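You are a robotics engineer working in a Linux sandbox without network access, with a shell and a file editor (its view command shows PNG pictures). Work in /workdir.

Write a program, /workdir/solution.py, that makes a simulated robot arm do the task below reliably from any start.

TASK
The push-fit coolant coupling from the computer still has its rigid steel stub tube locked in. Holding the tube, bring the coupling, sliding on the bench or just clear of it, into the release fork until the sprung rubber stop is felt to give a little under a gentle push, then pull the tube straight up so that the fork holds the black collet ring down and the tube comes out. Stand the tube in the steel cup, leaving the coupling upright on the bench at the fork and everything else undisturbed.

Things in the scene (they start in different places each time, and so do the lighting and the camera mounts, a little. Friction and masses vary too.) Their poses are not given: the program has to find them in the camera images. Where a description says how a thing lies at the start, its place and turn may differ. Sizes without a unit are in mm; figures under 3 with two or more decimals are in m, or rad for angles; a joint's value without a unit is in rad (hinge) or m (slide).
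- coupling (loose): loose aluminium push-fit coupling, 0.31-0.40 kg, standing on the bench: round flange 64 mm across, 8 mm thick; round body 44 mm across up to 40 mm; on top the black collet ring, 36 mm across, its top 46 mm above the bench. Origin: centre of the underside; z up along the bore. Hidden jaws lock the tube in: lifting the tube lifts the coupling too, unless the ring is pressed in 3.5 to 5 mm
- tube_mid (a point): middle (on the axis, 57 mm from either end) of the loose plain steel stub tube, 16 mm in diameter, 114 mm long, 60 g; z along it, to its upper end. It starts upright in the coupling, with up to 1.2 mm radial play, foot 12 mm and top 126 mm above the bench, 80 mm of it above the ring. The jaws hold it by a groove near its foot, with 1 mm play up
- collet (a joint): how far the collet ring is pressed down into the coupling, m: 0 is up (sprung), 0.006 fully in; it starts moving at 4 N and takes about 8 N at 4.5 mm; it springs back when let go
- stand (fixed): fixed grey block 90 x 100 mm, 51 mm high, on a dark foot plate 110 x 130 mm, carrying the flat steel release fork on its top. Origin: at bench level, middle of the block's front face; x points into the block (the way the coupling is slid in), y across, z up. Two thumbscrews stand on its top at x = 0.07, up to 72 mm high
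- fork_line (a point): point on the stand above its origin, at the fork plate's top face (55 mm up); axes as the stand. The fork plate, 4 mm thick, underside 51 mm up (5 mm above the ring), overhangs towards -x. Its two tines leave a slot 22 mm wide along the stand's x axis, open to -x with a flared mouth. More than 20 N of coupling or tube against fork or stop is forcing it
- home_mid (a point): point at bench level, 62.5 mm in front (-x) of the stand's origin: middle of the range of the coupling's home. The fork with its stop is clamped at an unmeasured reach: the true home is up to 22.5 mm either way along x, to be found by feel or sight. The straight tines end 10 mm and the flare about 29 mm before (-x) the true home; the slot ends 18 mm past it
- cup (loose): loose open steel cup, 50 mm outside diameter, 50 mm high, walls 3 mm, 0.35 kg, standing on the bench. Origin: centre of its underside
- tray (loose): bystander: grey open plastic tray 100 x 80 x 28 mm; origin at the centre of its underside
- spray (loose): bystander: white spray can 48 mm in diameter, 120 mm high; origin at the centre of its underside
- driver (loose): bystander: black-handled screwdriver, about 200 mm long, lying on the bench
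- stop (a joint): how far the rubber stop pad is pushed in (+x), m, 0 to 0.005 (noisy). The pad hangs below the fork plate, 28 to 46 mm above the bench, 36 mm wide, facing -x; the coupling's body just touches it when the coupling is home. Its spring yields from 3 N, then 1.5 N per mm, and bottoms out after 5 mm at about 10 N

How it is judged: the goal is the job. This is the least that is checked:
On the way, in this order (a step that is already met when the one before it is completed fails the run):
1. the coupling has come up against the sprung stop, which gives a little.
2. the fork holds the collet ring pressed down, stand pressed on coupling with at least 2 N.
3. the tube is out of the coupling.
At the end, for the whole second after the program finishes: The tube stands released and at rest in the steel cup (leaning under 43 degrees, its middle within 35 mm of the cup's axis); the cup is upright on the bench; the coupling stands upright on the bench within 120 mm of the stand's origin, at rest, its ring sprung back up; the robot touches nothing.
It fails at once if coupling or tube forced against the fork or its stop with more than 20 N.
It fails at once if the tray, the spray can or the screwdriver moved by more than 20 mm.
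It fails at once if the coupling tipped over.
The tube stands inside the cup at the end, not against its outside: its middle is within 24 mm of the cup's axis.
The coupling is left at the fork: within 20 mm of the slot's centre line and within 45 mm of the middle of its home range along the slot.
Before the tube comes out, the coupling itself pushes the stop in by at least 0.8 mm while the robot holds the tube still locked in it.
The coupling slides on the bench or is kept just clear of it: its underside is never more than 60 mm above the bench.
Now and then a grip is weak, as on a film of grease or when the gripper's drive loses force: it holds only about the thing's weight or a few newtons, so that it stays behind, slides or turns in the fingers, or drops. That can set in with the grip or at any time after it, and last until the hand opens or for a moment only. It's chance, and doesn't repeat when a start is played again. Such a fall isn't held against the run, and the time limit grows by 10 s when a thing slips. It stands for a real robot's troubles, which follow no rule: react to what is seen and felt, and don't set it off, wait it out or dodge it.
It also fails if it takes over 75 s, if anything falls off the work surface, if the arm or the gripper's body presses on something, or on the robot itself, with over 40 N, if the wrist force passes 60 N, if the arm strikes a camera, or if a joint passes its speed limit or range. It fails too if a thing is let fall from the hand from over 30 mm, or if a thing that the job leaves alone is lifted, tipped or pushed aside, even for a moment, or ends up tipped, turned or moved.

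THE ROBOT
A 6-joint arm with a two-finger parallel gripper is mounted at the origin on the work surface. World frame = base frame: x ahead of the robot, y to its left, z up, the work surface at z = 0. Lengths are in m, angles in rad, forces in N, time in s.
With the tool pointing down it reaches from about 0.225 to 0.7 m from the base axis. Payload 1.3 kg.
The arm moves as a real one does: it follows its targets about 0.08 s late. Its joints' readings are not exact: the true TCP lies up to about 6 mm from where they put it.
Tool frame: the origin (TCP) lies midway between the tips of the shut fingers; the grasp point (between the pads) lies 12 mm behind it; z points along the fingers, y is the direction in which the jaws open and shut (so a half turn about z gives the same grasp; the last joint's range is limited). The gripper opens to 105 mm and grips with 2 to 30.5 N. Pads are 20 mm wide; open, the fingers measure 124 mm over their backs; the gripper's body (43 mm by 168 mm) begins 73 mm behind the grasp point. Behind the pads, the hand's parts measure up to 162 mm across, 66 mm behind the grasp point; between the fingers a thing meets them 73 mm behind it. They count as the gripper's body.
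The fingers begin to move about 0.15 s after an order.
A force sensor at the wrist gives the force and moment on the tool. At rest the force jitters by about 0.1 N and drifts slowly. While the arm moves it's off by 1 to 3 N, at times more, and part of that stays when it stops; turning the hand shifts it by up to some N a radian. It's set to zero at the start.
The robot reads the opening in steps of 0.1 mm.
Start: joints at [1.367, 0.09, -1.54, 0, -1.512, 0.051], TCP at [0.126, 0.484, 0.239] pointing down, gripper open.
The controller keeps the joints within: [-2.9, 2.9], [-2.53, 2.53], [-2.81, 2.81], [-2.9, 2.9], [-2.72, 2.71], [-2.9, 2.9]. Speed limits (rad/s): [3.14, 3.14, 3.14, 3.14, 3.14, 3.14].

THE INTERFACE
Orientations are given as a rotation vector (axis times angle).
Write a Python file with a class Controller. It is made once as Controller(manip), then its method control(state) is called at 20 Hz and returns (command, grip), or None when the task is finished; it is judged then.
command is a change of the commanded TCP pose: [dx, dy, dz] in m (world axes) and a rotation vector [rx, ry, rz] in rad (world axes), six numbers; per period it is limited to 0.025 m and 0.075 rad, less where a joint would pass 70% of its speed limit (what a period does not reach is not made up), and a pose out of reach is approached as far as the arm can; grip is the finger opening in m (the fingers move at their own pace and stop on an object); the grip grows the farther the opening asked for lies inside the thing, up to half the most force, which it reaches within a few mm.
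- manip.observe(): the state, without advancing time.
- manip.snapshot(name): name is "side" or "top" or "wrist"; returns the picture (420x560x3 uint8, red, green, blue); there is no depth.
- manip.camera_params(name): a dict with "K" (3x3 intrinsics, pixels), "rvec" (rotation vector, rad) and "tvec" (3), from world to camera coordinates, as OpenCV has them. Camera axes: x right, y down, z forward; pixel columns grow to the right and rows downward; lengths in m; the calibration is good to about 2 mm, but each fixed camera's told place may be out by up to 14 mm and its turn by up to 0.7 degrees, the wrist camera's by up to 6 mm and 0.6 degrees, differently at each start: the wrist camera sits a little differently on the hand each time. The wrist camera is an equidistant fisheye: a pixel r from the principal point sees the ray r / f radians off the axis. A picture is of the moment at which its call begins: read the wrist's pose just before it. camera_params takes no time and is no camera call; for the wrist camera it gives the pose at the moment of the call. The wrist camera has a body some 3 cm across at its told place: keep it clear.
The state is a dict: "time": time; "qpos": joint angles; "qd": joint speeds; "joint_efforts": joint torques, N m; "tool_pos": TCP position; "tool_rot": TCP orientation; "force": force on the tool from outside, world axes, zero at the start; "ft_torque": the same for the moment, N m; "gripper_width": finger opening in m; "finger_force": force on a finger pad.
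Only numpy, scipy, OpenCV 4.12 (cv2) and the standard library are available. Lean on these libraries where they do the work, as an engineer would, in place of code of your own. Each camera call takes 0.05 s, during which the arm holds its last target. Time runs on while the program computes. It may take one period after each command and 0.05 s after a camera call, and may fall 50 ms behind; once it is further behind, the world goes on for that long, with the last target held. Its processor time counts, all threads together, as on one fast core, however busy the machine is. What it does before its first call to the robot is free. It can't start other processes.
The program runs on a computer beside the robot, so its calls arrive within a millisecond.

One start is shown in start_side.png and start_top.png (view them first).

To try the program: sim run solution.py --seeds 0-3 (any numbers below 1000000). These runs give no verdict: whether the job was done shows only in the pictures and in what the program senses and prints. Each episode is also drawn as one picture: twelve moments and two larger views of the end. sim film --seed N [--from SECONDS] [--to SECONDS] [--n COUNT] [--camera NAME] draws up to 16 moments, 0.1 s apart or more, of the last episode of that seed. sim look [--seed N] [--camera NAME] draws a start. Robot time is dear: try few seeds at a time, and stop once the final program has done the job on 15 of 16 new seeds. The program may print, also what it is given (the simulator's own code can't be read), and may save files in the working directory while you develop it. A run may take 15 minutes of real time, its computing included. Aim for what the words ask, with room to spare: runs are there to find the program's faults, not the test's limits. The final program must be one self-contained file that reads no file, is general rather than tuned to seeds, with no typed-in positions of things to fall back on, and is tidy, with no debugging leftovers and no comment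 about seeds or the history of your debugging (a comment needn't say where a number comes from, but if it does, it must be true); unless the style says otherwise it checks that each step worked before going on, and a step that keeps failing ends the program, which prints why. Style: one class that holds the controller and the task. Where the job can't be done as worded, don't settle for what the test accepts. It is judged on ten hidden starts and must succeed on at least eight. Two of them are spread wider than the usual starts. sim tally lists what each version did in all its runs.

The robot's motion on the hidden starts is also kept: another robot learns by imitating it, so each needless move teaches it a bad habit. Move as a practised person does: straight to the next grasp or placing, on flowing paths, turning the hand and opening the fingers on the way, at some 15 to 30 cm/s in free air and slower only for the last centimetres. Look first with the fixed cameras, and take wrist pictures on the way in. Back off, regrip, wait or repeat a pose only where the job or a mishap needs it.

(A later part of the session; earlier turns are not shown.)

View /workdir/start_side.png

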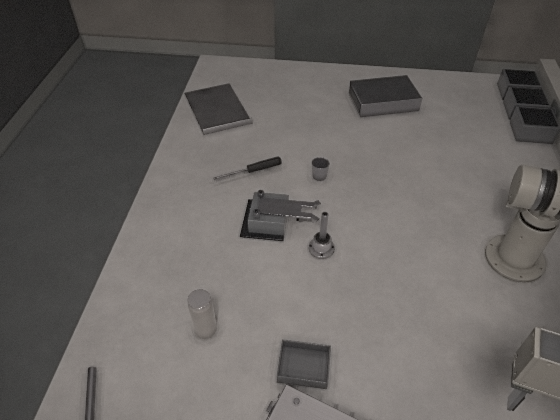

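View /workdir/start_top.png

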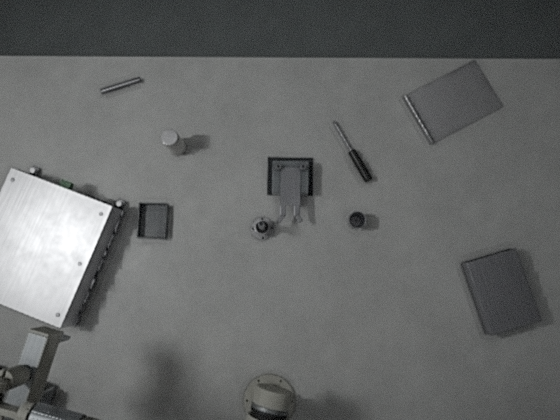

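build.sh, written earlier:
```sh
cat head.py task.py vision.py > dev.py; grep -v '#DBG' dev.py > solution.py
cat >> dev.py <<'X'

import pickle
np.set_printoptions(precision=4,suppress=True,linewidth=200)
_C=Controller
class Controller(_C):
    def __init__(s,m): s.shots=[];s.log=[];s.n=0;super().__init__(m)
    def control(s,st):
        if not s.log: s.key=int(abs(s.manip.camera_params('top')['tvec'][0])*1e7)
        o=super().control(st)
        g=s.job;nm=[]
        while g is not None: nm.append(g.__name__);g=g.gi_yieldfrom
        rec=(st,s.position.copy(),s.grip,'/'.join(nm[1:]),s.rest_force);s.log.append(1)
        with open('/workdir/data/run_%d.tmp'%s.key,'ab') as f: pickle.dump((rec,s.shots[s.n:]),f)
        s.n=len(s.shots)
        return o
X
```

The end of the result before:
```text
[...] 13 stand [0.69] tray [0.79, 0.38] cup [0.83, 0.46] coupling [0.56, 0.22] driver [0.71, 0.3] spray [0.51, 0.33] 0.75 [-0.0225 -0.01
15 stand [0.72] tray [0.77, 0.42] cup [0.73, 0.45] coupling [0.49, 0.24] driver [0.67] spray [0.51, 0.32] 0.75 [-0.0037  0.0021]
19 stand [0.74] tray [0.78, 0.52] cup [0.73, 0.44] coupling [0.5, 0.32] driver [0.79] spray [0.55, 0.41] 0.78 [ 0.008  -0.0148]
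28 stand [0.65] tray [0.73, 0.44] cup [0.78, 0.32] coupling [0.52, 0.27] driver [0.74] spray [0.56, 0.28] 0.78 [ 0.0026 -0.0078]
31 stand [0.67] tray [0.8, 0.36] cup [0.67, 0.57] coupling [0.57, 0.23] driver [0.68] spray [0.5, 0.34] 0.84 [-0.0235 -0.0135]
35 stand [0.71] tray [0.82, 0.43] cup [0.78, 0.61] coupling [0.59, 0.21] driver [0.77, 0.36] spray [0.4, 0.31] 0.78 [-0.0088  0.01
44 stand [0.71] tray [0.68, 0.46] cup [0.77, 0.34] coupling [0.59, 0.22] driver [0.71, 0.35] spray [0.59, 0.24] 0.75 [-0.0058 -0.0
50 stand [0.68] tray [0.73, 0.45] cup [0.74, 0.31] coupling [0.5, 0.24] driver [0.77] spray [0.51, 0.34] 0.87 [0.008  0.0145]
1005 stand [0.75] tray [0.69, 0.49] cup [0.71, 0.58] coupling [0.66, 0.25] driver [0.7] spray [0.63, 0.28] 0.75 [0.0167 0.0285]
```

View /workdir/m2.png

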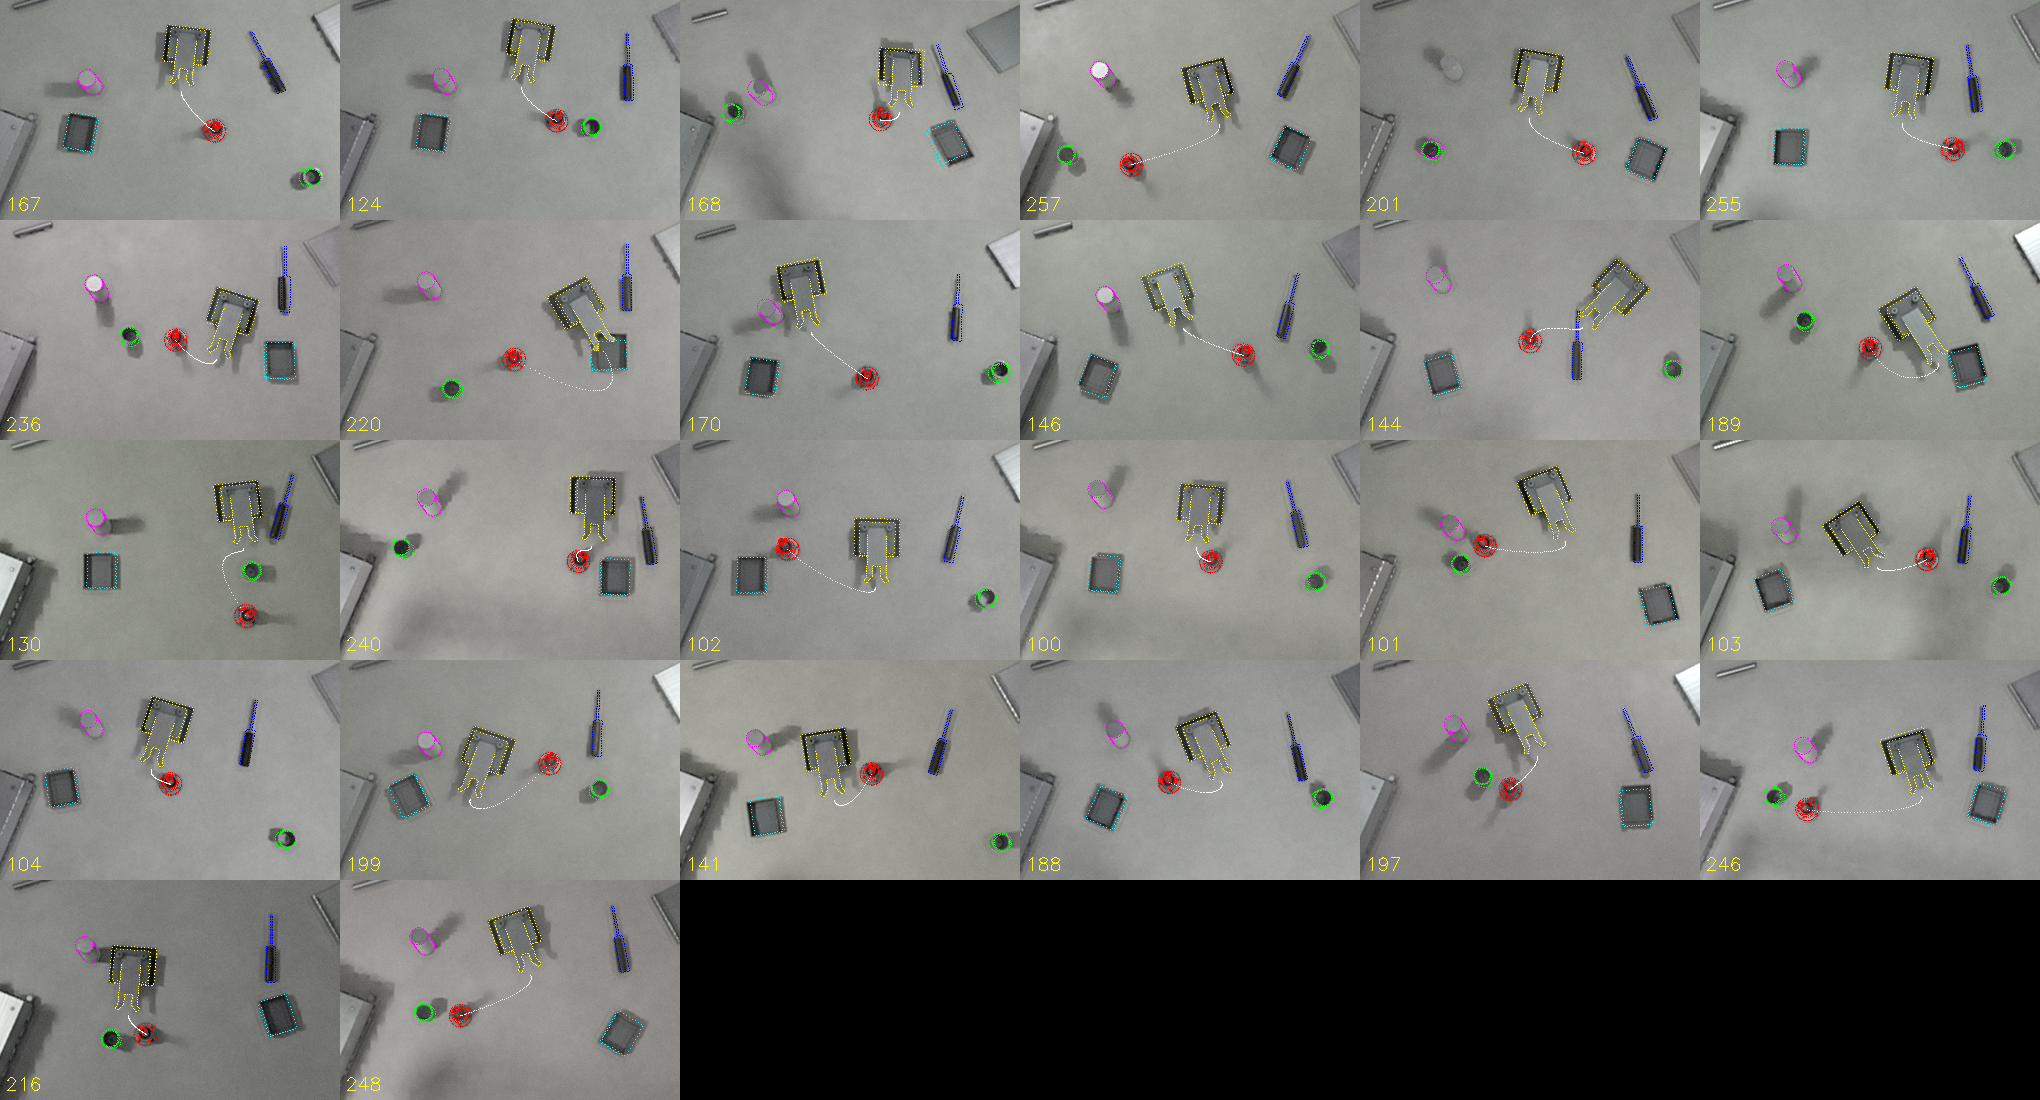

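```bash
cd /workdir; sh build.sh; awk 'length>120' solution.py; for s in 1005 189 31; do sim run solution.py --seeds $s | grep -v "drawn\|^1 run"; done; sim tally | tail -1; sed -n '480,$p' solution.py
```

```text
seed 1005: ran (14.45 s, 0.6 s of it while the program computed)
  peaks (forces smoothed over 0.04 s; joint_speed as a share of its limit): {'wrist_N': 12.33, 'joint_speed': 0.34}
  printed:
    The tube stands in the cup.
seed 189: ran (14.57 s, 0.67 s of it while the program computed)
  peaks (forces smoothed over 0.04 s; joint_speed as a share of its limit): {'wrist_N': 11.78, 'joint_speed': 0.45}
  printed:
    The tube stands in the cup.
seed 31: ran (15.42 s, 0.67 s of it while the program computed)
  peaks (forces smoothed over 0.04 s; joint_speed as a share of its limit): {'wrist_N': 16.85, 'joint_speed': 0.37}
  printed:
    The tube stands in the cup.
version 11, solution.py as it stands: 3 runs, on seeds 31,189,1005; peak wrist force 17 N, highest fall 3 mm, largest shift of a thing to be left alone 0 mm
        points, times, left = self.schedule(path, speed, slow, end_speed)
        start = self.angles
        end = start if angles is None else np.array(angles)
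        times *= max(1, 1.6 * np.linalg.norm(end - start) / times[-1])
        times *= np.ceil(times[-1] / PERIOD) * PERIOD / times[-1]
        looks = [np.interp(-distance, -left, times) for distance in look_at if distance < left[0]]
        clock, shift, looked = 0.0, np.zeros(3), False
        while clock < times[-1] - 1e-6:
            # The arm waits while a picture is taken: the steps on either side make up for that.
            due = bool(looks) and clock + PERIOD >= looks[0] and not looked
            tick = min(PERIOD * (1.5 if due or looked else 1), times[-1] - clock)
            if aim:
                shift += (aim() - points[-1] - shift) * max(0.25, tick / (times[-1] - clock))
            clock += tick
            share = min(1, clock / (0.8 * times[-1]))
            self.angles = end + (start - end) * (1 - share ** 2 * (3 - 2 * share))
            yield self.command(np.array([np.interp(clock, times, axis) for axis in points.T]) + shift)
            problem, looked = watch and watch(), due
            if due and not problem:
                looks.pop(0)
                problem = look()
            if problem:
                self.speed = 0.0
                return problem
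        self.speed = end_speed
        return None

    def mouth(self):
        """The point on the slot's line just before the fork's flare."""
        return (self.poses["stand"][:3] - 0.036 * self.heading(self.poses["stand"][3]))[:2]

    def obstacles(self, points):
        """For each part on the bench: its level distance from the points, and its height."""
        def distance(name, x0=0.0, x1=0.0, half_width=0.0):
            if name not in self.poses:
                return np.ones(points.shape[:-1])
            x, y, _, yaw, _ = self.poses[name]
            local = (points[..., 0] - x + 1j * (points[..., 1] - y)) * np.exp(-1j * yaw)
            return np.hypot(local.real - np.clip(local.real, x0, x1), np.maximum(abs(local.imag) - half_width, 0))

        reach = self.poses["stand"][4]
        return {"cup": (distance("cup") - 0.025, 0.05),
                "spray": (distance("spray") - 0.03, 0.12),
                "block": (distance("stand", reach, reach + 0.11, 0.065), 0.072),
                "fork": (distance("stand", -0.03, reach, 0.035), 0.055),
                "tray": (distance("tray", -0.05, 0.05, 0.04), 0.028),
                "handle": (distance("driver", -0.054, 0.052, 0.013), 0.026),
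                "shaft": (distance("driver", 0.052, 0.15, 0.004), 0.017)}

    def plan_route(self):
        """The coupling's way (x, y, lift) around things into the slot's line, and its least clearance.

        Where going around would be a long detour, it passes just above the tray or the screwdriver.
        """
        start, end = self.poses["coupling"][:2], self.mouth()
        along = self.heading(self.poses["stand"][3])[:2]
        grid = np.linspace(-1, 1, 15) * (0.05 + 0.5 * np.linalg.norm(end - start))
        controls = np.array([[start, (2 * start + end) / 3 + (x, y), end - lead * along, end]
                             for x in grid for y in grid for lead in (0.025, 0.05, 0.08, 0.13)])
        t = np.linspace(0, 1, 50)
        curves = np.einsum("kt,ckd->ctd", [(1 - t) ** 3, 3 * t * (1 - t) ** 2, 3 * t ** 2 * (1 - t), t ** 3], controls)
        steps = np.gradient(curves[..., 0] + 1j * curves[..., 1], axis=1) + 1e-9

        things = self.obstacles(curves)
        fork, beside = things["fork"][0], abs((curves - end) @ (-along[1], along[0])) > 0.006
        low, can_lift = ("tray", "handle", "shaft"), fork > 0.06
        room = np.min([things[name][0] - FLANGE_RADIUS for name in ("cup", "spray", "block")]
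                      + [np.where(can_lift, 1, things[name][0] - FLANGE_RADIUS) for name in low]
                      + [np.where(beside, fork - 0.002, 1)], axis=0)
        lift = np.max([np.where(can_lift & (things[name][0] < FLANGE_RADIUS + 0.01), things[name][1] + 0.012, SKIM)
                       for name in low], axis=0)
        toll = 1 + 2000 * np.maximum(0.016 - room, 0) + 2 * (lift > SKIM)
        bending = np.angle(steps[:, 1:] / steps[:, :-1]) ** 2 / abs(steps[:, 1:])
        best = np.argmin(np.sum(abs(steps) * toll, axis=1) + 0.0003 * bending.sum(axis=1))
        arc = np.cumsum(abs(steps[best]))
        lift = np.maximum(lift[best], np.interp(fork[best], (0.02, 0.04), (SKIM, 1.6 * SKIM)))
        return np.column_stack([curves[best], np.max(lift - abs(arc[:, None] - arc), axis=1)]), room[best].min()

    # ------------------------------------------------------------------ wrist camera

    def wrist_view(self, mask_hand=True):
        state, params = self.manip.observe(), self.manip.camera_params("wrist")
        image = self.manip.snapshot("wrist")
        view = self.make_view(params, image, fisheye=True)
        view.tool, view.width = np.array(state["tool_pos"]), state["gripper_width"]
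        view.hand = Rotation.from_rotvec(state["tool_rot"])
        self.move_camera(view, self.mount)
        if mask_hand:
            half = view.width / 2 / MM
            for side in (-1, 1):
                for box in (((-10, 10), (half, half + 10), (0, -80)), ((-12, 12), (half + 3, half + 38), (-74, -90))):
                    corners = self.grid(*box) * (MM, side * MM, MM)
                    self.cover(view.hidden, self.project(view, view.tool + view.hand.apply(corners)), 3)
            body = [(0.013, y, -0.085) for y in np.linspace(-0.1, 0.1, 15)]
            edge = self.project(view, view.tool + view.hand.apply(body))
            cv2.fillPoly(view.hidden, [np.int32(np.vstack([edge, edge[::-1] + (0, 300)]))], 1)
        return view

    @staticmethod
    def move_camera(view, change):
        view.eye = view.eye + view.hand.apply(change[:3])
        view.rot = Rotation.from_rotvec(view.hand.apply(change[3:])).as_matrix() @ view.rot

    def calibrate_wrist(self):
        """Find how the camera really sits on the hand from where it sees the fingers."""
        def fingers():
            axes = view.hand.as_matrix().T
            motions = [*-axes, *(np.cross(points - view.eye, axis) for axis in axes)]
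            return self.image_edges(view, points, view.hand.apply(rows[:, 3:]), motions)

        view = self.wrist_view(mask_hand=False)
        rows = self.sample_edges([(np.array(chain) * MM + (0, view.width / 2, 0)) * (1, side, 1)
                                  for side, chains in FINGER_EDGES.items() for chain in chains], 0.002)
        points = view.tool + view.hand.apply(rows[:, :3])
        axis = np.arange(-8, 8.1, 0.8) * MM
        shifts = self.grid(axis, axis, axis[::2])
        self.mount = np.r_[shifts[self.edge_scores(view, fingers(), shifts).argmax()], 0, 0, 0]
        self.move_camera(view, self.mount)
        for span in (3, 2, 1.5):
            change = self.snap(view, fingers(), span, -self.mount, [0.006] * 3 + [0.008] * 3)
            self.move_camera(view, change)
            self.mount += change
        score = self.edge_scores(view, fingers(), np.zeros((1, 3)))[0]
        return None if score > 0.3 else "the wrist camera does not see the fingers"

    def locate(self, view, name, lift=0.0):
        """Update a thing's pose from a wrist picture; true if it was seen.

        `lift` is its height above the bench. The coupling, while untouched, gives the bench's height.
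        """
        pose = self.poses[name].copy()
        pose[2] = self.bench + lift
        if self.outline(view, name, pose).share < 0.5:
            return False
        grid = (0.008, 0.001) if name in self.seen_close else (0.026, 0.002)
        _, pose = self.search(view, name, pose, *grid, np.arange(-0.12, 0.13, 0.03) if name == "tube" else (0,))
        fine, levelling = np.arange(-2, 2.1, 0.7) * MM, name == "coupling" and self.grasp_level is None
        if levelling:
            sight = view.eye - pose[:3] - 0.05 * UP
            _, pose = self.best_change(view, name, pose, [*np.eye(5)[:2], (*sight / sight[2], 0, 0)],
                                       fine, fine, np.arange(-10, 8) * MM - self.bench)
        elif name == "stand":
            slide = np.arange(-0.012, 0.0121, 0.0015)
            fork, aside = (*self.heading(pose[3]), 0, -1), (*self.heading(pose[3] + np.pi / 2), 0, 0)
            turn, block = np.eye(5)[3:]
            _, pose = self.best_change(view, name, pose, [fork, block, turn], slide, slide, (-0.02, 0, 0.02))
            _, pose = self.best_change(view, name, pose, [fork, aside, turn], fine, 2 * fine, 25 * fine)
        score, pose = self.refine(view, name, pose, (0.01, 0.01, 0.004 if levelling else 3e-4, 0.05, 0.005))
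        if score < 0.33:
            return False
        if not self.seen_close:     # the fixed cameras' error is much the same for every thing
            error = (pose - self.poses[name])[:2]
            for other in self.poses.values():
                other[:2] += error
        if levelling:
            self.bench = pose[2]
        self.poses[name] = pose
        self.seen_close.add(name)
        return True

    def see_held_tube(self, view):
        """Update where the tube's foot is, in case the tube has slid or turned in the fingers."""
        yaw = self.angles[0]
        expected = np.r_[view.tool + self.offset + (TUBE_HALF - self.hang) * UP, yaw, 0]
        directions = [(*self.heading(yaw), 0, 0), (0, 0, 1, 0, 0), (*-0.025 * self.heading(yaw), 0, 1)]
        fine = np.arange(-2, 2.1, 0.5) * MM
        score, pose = self.best_change(view, "tube", expected, directions, fine, (0,), 10 * fine)
        slipped = max((self.best_change(view, "tube", expected - (0, 0, slide, 0, 0), directions,
                                        (0,), 1.5 * fine, np.arange(-0.2, 0.21, 0.0125))
                       for slide in np.arange(0.048, 0.11, 0.006) - self.hang), key=SCORE)
        if slipped[0] > score + 0.15:
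            score, pose = slipped
        foot = pose[:3] - TUBE_HALF * self.tube_axis(pose) - view.tool
        self.offset, self.hang = foot * LEVEL, -foot[2]

    def tube_in_cup(self, view):
        """Whether the tube shows in the cup, upright or leaning on the rim."""
        floor = np.r_[self.poses["cup"][:2], self.bench + 0.004]
        best = self.search(view, "tube", np.r_[floor + TUBE_HALF * UP, 0, 0], 0.014, 0.001)[0]
        for lean in (0.3, 0.38, 0.46, 0.54) if best <= 0.52 else ():
            for yaw in np.arange(0, 2 * np.pi, 0.12):
                pose = np.r_[floor + (0.013 - 0.046 * np.tan(lean)) * self.heading(yaw) + 0.003 * UP, yaw, lean]
                pose[:3] += TUBE_HALF * self.tube_axis(pose)
                best = max(best, self.search(view, "tube", pose, 0.004, 0.001)[0])
        return best > 0.52

    def see_lying_tube(self, view):
        """Update the lying tube's pose, telling its foot by the groove; true if it was seen."""
        self.seen_close.discard("tube")
        if not self.locate(view, "tube", TUBE_RADIUS):
            return False
        pose, length, width = self.poses["tube"], np.arange(-85, 85.1, 0.5), np.arange(-9, 9.1)
        axes = np.array([self.heading(pose[3]), self.heading(pose[3] + np.pi / 2)])
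        pixels = self.project(view, pose[:3] + self.grid(length, width) @ axes * MM)
        strip = cv2.remap(view.log, np.float32(pixels.reshape(len(width), -1, 2)), None, cv2.INTER_CUBIC)
        steps = np.sqrt(ndimage.maximum_filter1d(abs(np.gradient(strip.mean(axis=2), axis=1)).mean(axis=0), 3))
        marks, plain = np.array([-57, -49, -41, 57]), np.array([-33, 41, 45, 49])
        _, shift, sign = max((np.interp(shift + sign * marks, length, steps).sum()
                              - np.interp(shift + sign * plain, length, steps).sum(), shift, sign)
                             for shift in range(-25, 26) for sign in (-1, 1))
        self.poses["tube"] = np.r_[pose[:3] + shift * MM * axes[0], pose[3] + (sign < 0) * np.pi, np.pi / 2]
        return True

    def lying_tube(self, wrist, fixed):
        """The pose of a tube-like pair of lines that was not on the bench at the start, or None."""
        for view, first in zip(fixed, self.first_edges):
            view.field = view.field - first
        known = np.zeros_like(wrist.hidden)
        for name in self.poses.keys() - {"tube", "coupling"}:
            edges = self.outline(wrist, name, self.poses[name])
            if len(edges.pixels):
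                self.cover(known, edges.pixels, 4)
        wrist.field[known > 0] = 0
        views, found = [wrist, *fixed], []
        for view in views:
            x, y, pixels = self.bench_grid(view, 0.002, self.bench + TUBE_RADIUS)
            plan = cv2.convertScaleAbs(np.exp(cv2.remap(view.log, pixels, None, cv2.INTER_LINEAR).mean(axis=2)))
            lines = cv2.createLineSegmentDetector().detect(plan)[0].reshape(-1, 2, 2) * 0.002 + (x[0, 0], y[0, 0])
            trials = [np.r_[(a + b) / 2, self.bench + TUBE_RADIUS, np.arctan2(*(b - a)[::-1]), np.pi / 2]
                      for a, b in lines if 0.04 < np.linalg.norm(b - a) < 0.14 and 0.22 < np.linalg.norm(a) < 0.75]
            found += sorted((self.search(view, "tube", pose, 0.03, 0.002, (-0.04, 0, 0.04)) for pose in trials),
                            key=SCORE)[-4:]
        rated = []
        for _, pose in found:
            matches = [self.search(view, "tube", pose, 0.03, 0.002, (-0.04, 0, 0.04)) for view in views]
            rated.append((sum(sorted(map(SCORE, matches))[1:]) / 2, matches[0][1] if matches[0][0] > 0.5 else pose))
        score, pose = max(rated, key=SCORE, default=(0, None))
        return pose if score > 0.45 else None

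    # ------------------------------------------------------------------ cameras

    @staticmethod
    def make_view(params, image, fisheye=False):
        """A camera's pose with its picture, as log brightness and as a field of edge directions."""
        rot = Rotation.from_rotvec(params["rvec"]).as_matrix().T
        log = cv2.log(cv2.GaussianBlur(image.astype(np.float32), (0, 0), 0.8) + 10.0)
        gx = cv2.Sobel(log, cv2.CV_32F, 1, 0, scale=1 / 8)
< truncated lines 251-291 >
...w, z), (x1, -w, z), (x1, w, z), (x0, w, z), (x0, -w, z)]
                                   for x0, x1, w, *heights in boxes for z in heights], 2 * step),
                self.sample_edges([[(x, side * y, z) for x, y in corners]
                                   for z, corners in shape.get("lines", []) for side in (-1, 1)], step)]
        circles = [(x, y, r, z) for x, y, r, *heights in cylinders for z in heights]
        for x, y, r, z in circles + [(0, 0, r, z) for r, z in shape.get("circles", [])]:
            angle = np.linspace(0, 2 * np.pi, max(16, round(2 * np.pi * r / step)), endpoint=False)
            c, s = np.cos(angle), np.sin(angle)
            rows.append(np.column_stack([x + r * c, y + r * s, z + 0 * c, -s, c, 0 * c]))
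        edges = np.vstack(rows)
        return SimpleNamespace(points=edges[:, :3] * MM, tangents=edges[:, 3:], step=step * MM,
                               sliding=len(rows[0]), cylinders=np.array(cylinders) * MM,
                               boxes=np.array(boxes + shape.get("screens", [])) * MM)

    def outline(self, view, name, pose):
        """A thing's edges that face the camera, and how they move with each number of its pose."""
        if name == "tube":
            return self.tube_outline(view, pose)
        model = self.models[name]
        c, s = np.cos(pose[3]), np.sin(pose[3])
        turn = np.array([[c, -s, 0], [s, c, 0], [0, 0, 1]])
        eye = (view.eye - pose[:3]) @ turn
        across = np.array([-eye[1], eye[0], 0]) / np.hypot(*eye[:2])
        flanks = self.sample_edges([[(x, y, z) + side * r * across for z in heights]
                                    for x, y, r, *heights in model.cylinders for side in (-1, 1)],
                                   model.step)
        points = np.vstack([model.points, flanks[:, :3]])
        tangents = np.vstack([model.tangents, flanks[:, 3:]])
        sliding = np.arange(len(points)) < model.sliding
        points[sliding, 0] += pose[4]

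        ray = (eye - points) / (eye[2] - points[:, 2:]) + 1e-9
        seen = np.ones(len(points), bool)
        for x, y, r, z0, z1 in model.cylinders:
            offset = points[:, :2] - (x, y)
            nearest = -np.sum(offset * ray[:, :2], axis=1) / np.sum(ray[:, :2] ** 2, axis=1)
            rise = np.clip(nearest, np.maximum(z0 - points[:, 2], 0), z1 - points[:, 2])
            miss = np.hypot(*(offset + rise[:, None] * ray[:, :2]).T)
            seen &= (miss > r - 0.2 * MM) | (points[:, 2] > z1 - 0.1 * MM)
        for x0, x1, w, z0, z1 in model.boxes:
            a = ((x0 + pose[4], -w, z0) - points) / ray
            b = ((x1 + pose[4], w, z1) - points) / ray
            enter = np.maximum(np.minimum(a, b).max(axis=1), 0)
            seen &= np.maximum(a, b).min(axis=1) < enter + 0.5 * MM

        points, tangents = points[seen] @ turn.T, tangents[seen] @ turn.T
        motions = [*np.eye(3), np.cross(UP, points), sliding[seen, None] * turn[:, 0]]
        return self.image_edges(view, points + pose[:3], tangents, motions)

    def tube_axis(self, pose):
        return np.cos(pose[4]) * UP + np.sin(pose[4]) * self.heading(pose[3])

    def tube_outline(self, view, pose):
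        """The loose tube's flanks and the outer half of each end, with the bore where it shows."""
        axis = self.tube_axis(pose)
        across = np.cross(axis, view.eye - pose[:3])
        across /= np.linalg.norm(across)
        facing = np.cross(across, axis)
        shaft = np.linspace(-0.95, 0.95, 20)[:, None] * TUBE_HALF * axis
        points = [shaft + side * TUBE_RADIUS * across for side in (-1, 1)]
        tangents = [np.tile(axis, (40, 1))]
        for end in (-axis, axis):
            sight = view.eye - pose[:3] - TUBE_HALF * end
            outward = -facing * np.sign(sight @ end)
            arcs = [(TUBE_RADIUS, np.linspace(0.3, np.pi - 0.3, 8))]
            if sight @ end > 0.6 * np.linalg.norm(sight):
                arcs.append((0.0056, np.linspace(0, 2 * np.pi, 14, endpoint=False)))
            for radius, angle in arcs:
                c, s = np.cos(angle)[:, None], np.sin(angle)[:, None]
                points.append(TUBE_HALF * end + radius * (c * across + s * outward))
                tangents.append(c * outward - s * across)
        points = np.vstack(points)
        motions = [*np.eye(3), np.cross(UP, points), np.cross(self.heading(pose[3] + np.pi / 2), points)]
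        return self.image_edges(view, points + pose[:3], np.vstack(tangents), motions)

    def image_edges(self, view, points, tangents, motions):
        """Edge points in the picture: pixels, normals, weights and pixel rates for each motion."""
        eps = 1e-5
        moved = np.vstack([points + eps * m for m in [0, tangents, *motions]])
        pixels, *others = self.project(view, moved).reshape(-1, len(points), 2)
        along, *rates = ((other - pixels) / eps for other in others)
        length = np.hypot(*along.T) + 1e-9
        keep = self.in_sight(view, pixels)
        return SimpleNamespace(pixels=pixels[keep], rates=np.stack(rates, axis=2)[keep],
                               normals=(along[:, ::-1] * (1, -1) / length[:, None])[keep],
                               weights=length[keep] / length.max(), share=keep.mean())

    # ------------------------------------------------------------------ matching

    @staticmethod
    def edge_scores(view, edges, changes):
        """How well the picture's edges agree with an outline (1: fully) after each pose change."""
        height, width = view.hidden.shape
        changes = changes.astype(np.float32)
        u, v = (np.clip(np.einsum("ck,nk->cn", changes, edges.rates[:, i, :changes.shape[1]].astype(np.float32))
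                        + (edges.pixels[:, i] + 0.5).astype(np.float32), 0, size - 1).astype(np.int32)
                for i, size in enumerate((width, height)))
        wanted = (edges.normals[:, 0] - 1j * edges.normals[:, 1]) ** 2 * edges.weights
        found = view.field.view(np.complex64).ravel().take(v * width + u)
        return np.einsum("cn,n->c", found, wanted.astype(np.complex64)).real / (edges.weights.sum() + 1)

    def search(self, view, name, pose, radius, step, yaws=(0.0,)):
        """The best score and pose on a grid around a pose."""
        axis = step * np.arange(-round(radius / step), round(radius / step) + 1)
        shifts = self.grid(axis, axis)
        best = (0.0, pose)
        for yaw in yaws:
            trial = pose + (0, 0, 0, yaw, 0)
            edges = self.outline(view, name, trial)
            if edges.share < 0.4:
                continue
            scores = self.edge_scores(view, edges, shifts)
            if scores.max() > best[0]:
                best = (scores.max(), trial + (*shifts[scores.argmax()], 0, 0, 0))
        return best

    def best_change(self, view, name, pose, directions, *amounts):
        """The best score and pose among all mixes of some directions of change."""
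        changes = self.grid(*amounts) @ np.array(directions)
        scores = self.edge_scores(view, self.outline(view, name, pose), changes)
        return scores.max(), pose + changes[scores.argmax()]

    @staticmethod
    def snap(view, edges, span, pull, spread):
        """One robust least-squares step that takes an outline onto the edges within `span` pixels.

        `pull` is the step back to the expected values and `spread` is their uncertainty.
        """
        offsets = np.arange(-span - 1, span + 1.01, 0.25)
        grid = edges.pixels[:, None] + offsets[:, None] * edges.normals[:, None]
        profile = cv2.remap(view.log, grid.astype(np.float32), None, cv2.INTER_CUBIC,
                            borderMode=cv2.BORDER_REPLICATE)
        slope = np.sqrt(np.mean((profile[:, 6:] - profile[:, :-6]) ** 2, axis=2)) / 1.5
        peak = slope[:, 1:-1] * (slope[:, 1:-1] >= np.maximum(slope[:, 2:], slope[:, :-2]))
        offsets = offsets[4:-4]
        quality = peak ** 2 / (peak ** 2 + 0.025 ** 2) * np.exp(-0.5 * (offsets / span) ** 2)
        error, trust = offsets[quality.argmax(axis=1)], quality.max(axis=1) * edges.weights
        jacobian = np.einsum("ni,nik->nk", edges.normals, edges.rates)
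        prior, step = 1 / np.square(spread), np.zeros(len(pull))
        for scale in (span, 1.0, 0.6):
            weighted = jacobian.T * trust / (1 + ((error - jacobian @ step) / scale) ** 2)
            step = np.linalg.solve(weighted @ jacobian + np.diag(prior), weighted @ error + prior * pull)
        return step

    def refine(self, view, name, pose, spread):
        """The score and pose after fitting an outline that already lies close."""
        start = pose
        for span in (3, 2, 1.5):
            edges = self.outline(view, name, pose)
            if edges.share < 0.4:
                return 0.0, start
            step = self.snap(view, edges, span, start - pose, spread)
            pose = pose + step
        return self.edge_scores(view, edges, step[None])[0], pose

    # ------------------------------------------------------------------ fixed cameras

    def fixed_views(self):
        return [self.make_view(self.manip.camera_params(name), self.manip.snapshot(name)) for name in ("top", "side")]

    def bench_grid(self, view, cell, height):
        """A grid over the arm's working area, and the pixels at which a camera sees it."""
        x, y = np.meshgrid(np.arange(0.1, 0.95, cell), np.arange(-0.6, 0.6, cell))
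        ground = np.column_stack([x.ravel(), y.ravel(), np.full(x.size, height)])
        return x, y, self.project(view, ground).reshape(*x.shape, 2).astype(np.float32)

    def darkness(self, top):
        """A plan of the bench: how much darker than its surroundings each place looks from above."""
        x, y, pixels = self.bench_grid(top, CELL, 0.03)
        plan = cv2.remap(top.log, pixels, None, cv2.INTER_LINEAR).mean(axis=2)
        bench = np.log(cv2.medianBlur(cv2.convertScaleAbs(np.exp(plan)), 71) + 1e-3)
        return SimpleNamespace(x=x, y=y, pixels=pixels, dark=np.maximum(bench - plan, 0).astype(np.float32))

    @staticmethod
    def dark_spots(plan, size, count, depth, fill=0.0):
        """Poses at the darkest patches of about this size.

        Darkness counts up to `depth`, and bright gaps narrower than `fill` count as dark.
        """
        dark = ndimage.grey_closing(np.minimum(plan.dark, depth), 1 + round(fill / CELL))
        blob = cv2.GaussianBlur(dark, (0, 0), size / 3 / CELL)
        peaks = (blob == ndimage.maximum_filter(blob, 9)) & (np.hypot(plan.x, plan.y) < 0.88) & (plan.x > 0.22)
        order = np.argsort(-blob[peaks])[:count]
        return [np.array([x, y, 0, 0, 0]) for x, y in zip(plan.x[peaks][order], plan.y[peaks][order])]

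    @staticmethod
    def dark_bars(plan):
        """Poses of the dark patches that are shaped like the screwdriver's handle."""
        for level in (0.3, 0.45, 0.6, 0.8):
            mask = cv2.morphologyEx(np.uint8(plan.dark > level), cv2.MORPH_OPEN, np.ones((3, 3)))
            for contour in cv2.findContours(mask, cv2.RETR_EXTERNAL, cv2.CHAIN_APPROX_SIMPLE)[0]:
                (u, v), sides, angle = cv2.minAreaRect(contour)
                if 0.075 < max(sides) * CELL < 0.125 and 0.01 < min(sides) * CELL < 0.04:
                    yaw = np.radians(angle + 90 * (sides[1] > sides[0]))
                    yield np.array([plan.x[0, 0] + u * CELL, plan.y[0, 0] + v * CELL, 0, yaw, 0])

    def candidates(self, top, plan, name):
        """The likeliest poses of a thing in the top picture."""
        def ranked(trials, *grid):
            found = [self.search(top, name, pose, *grid) for pose in trials]
            return [pose for _, pose in sorted(found, key=SCORE, reverse=True)]

        if name == "stand":
            score, rough = 0.0, np.zeros(5)
            for spot in self.dark_spots(plan, 0.12, 10, 0.5, fill=0.088):
                for yaw in np.arange(-1.5, 1.51, 0.1):
                    trial = spot + (*(-(MID_REACH + 0.04) * self.heading(yaw)), yaw, MID_REACH)
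                    score, rough = max((score, rough), self.search(top, name, trial, 0.056, 0.004), key=SCORE)
                if score > 0.45:
                    break
            return ranked([rough + (*(-extra * self.heading(rough[3])), 0, extra)
                           for extra in np.arange(-0.024, 0.025, 0.004)], 0.006, 0.002, (-0.04, 0, 0.04))[:2]
        if name == "tray":
            return ranked(self.dark_spots(plan, 0.055, 12, 0.4), 0.027, 0.003, np.arange(0, np.pi, 0.15))[:3]
        if name == "driver":
            return ranked(self.dark_bars(plan), 0.012, 0.003, np.add.outer((0, np.pi), (-0.06, 0, 0.06)).ravel())[:4]
        if name == "spray":
            return ranked([np.array([x, y, 0, 0, 0]) for x in np.arange(0.35, 0.8, 0.1)
                           for y in np.arange(-0.35, 0.4, 0.1)], 0.051, 0.003)[:10]
        return ranked(self.dark_spots(plan, 0.03, 60, 1.5), 0.022, 0.002)[:8]

    def survey(self, top, side):
        """Find the things in the top picture and let the side picture confirm them."""
        def confirm(name, pose, radius=0.002):
            score, pose = self.search(top, name, pose, radius, 0.001)
            second_score, second = self.search(side, name, pose + gap, 0.06 if name == "stand" else 0.022, 0.002)
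            return (score + (second_score or 0.6 * score)) / 2, pose, second

        plan, poses, gap = self.darkness(top), {}, np.zeros(5)
        spread = (0.01, 0.01, 1e-4, 0.1, 0.01)
        for name in ("stand", "tray", "cup", "coupling", "driver", "spray"):
            rated = sorted((confirm(name, pose) for pose in self.candidates(top, plan, name)), key=SCORE)
            if name == "cup":   # the coupling also passes for a cup, but not the other way round
                rated = sorted(rated[-3:], key=lambda r: r[0] - max(confirm("coupling", r[1], 0.008)[0], 0.4))
            score, pose, second = rated[-1] if rated else (0, None, None)
            if score < 0.3:
                continue
            pose, second = self.refine(top, name, pose, spread)[1], self.refine(side, name, second, spread)[1]
            poses[name] = (pose + second) / 2
            if name == "stand":
                gap[:2] = (second - pose)[:2]
            taken = np.zeros_like(top.hidden)
            self.cover(taken, self.outline(top, name, pose).pixels, 1)
            top.field = top.field * (taken == 0)[..., None]
            plan.dark[cv2.remap(taken, plan.pixels, None, cv2.INTER_NEAREST) > 0] = 0
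        return poses

    @staticmethod
    def cover(mask, pixels, margin):
        """Mark the hull of some pixels, with a margin, in a mask."""
        hull = cv2.convexHull(np.round(pixels).astype(np.int32))
        cv2.fillConvexPoly(mask, hull, 1)
        cv2.polylines(mask, [hull], True, 1, 2 * margin)

    @staticmethod
    def grid(*axes):
        return np.stack(np.meshgrid(*axes), axis=-1).reshape(-1, len(axes))

    @staticmethod
    def heading(yaw):
        return np.array([np.cos(yaw), np.sin(yaw), 0.0])
```

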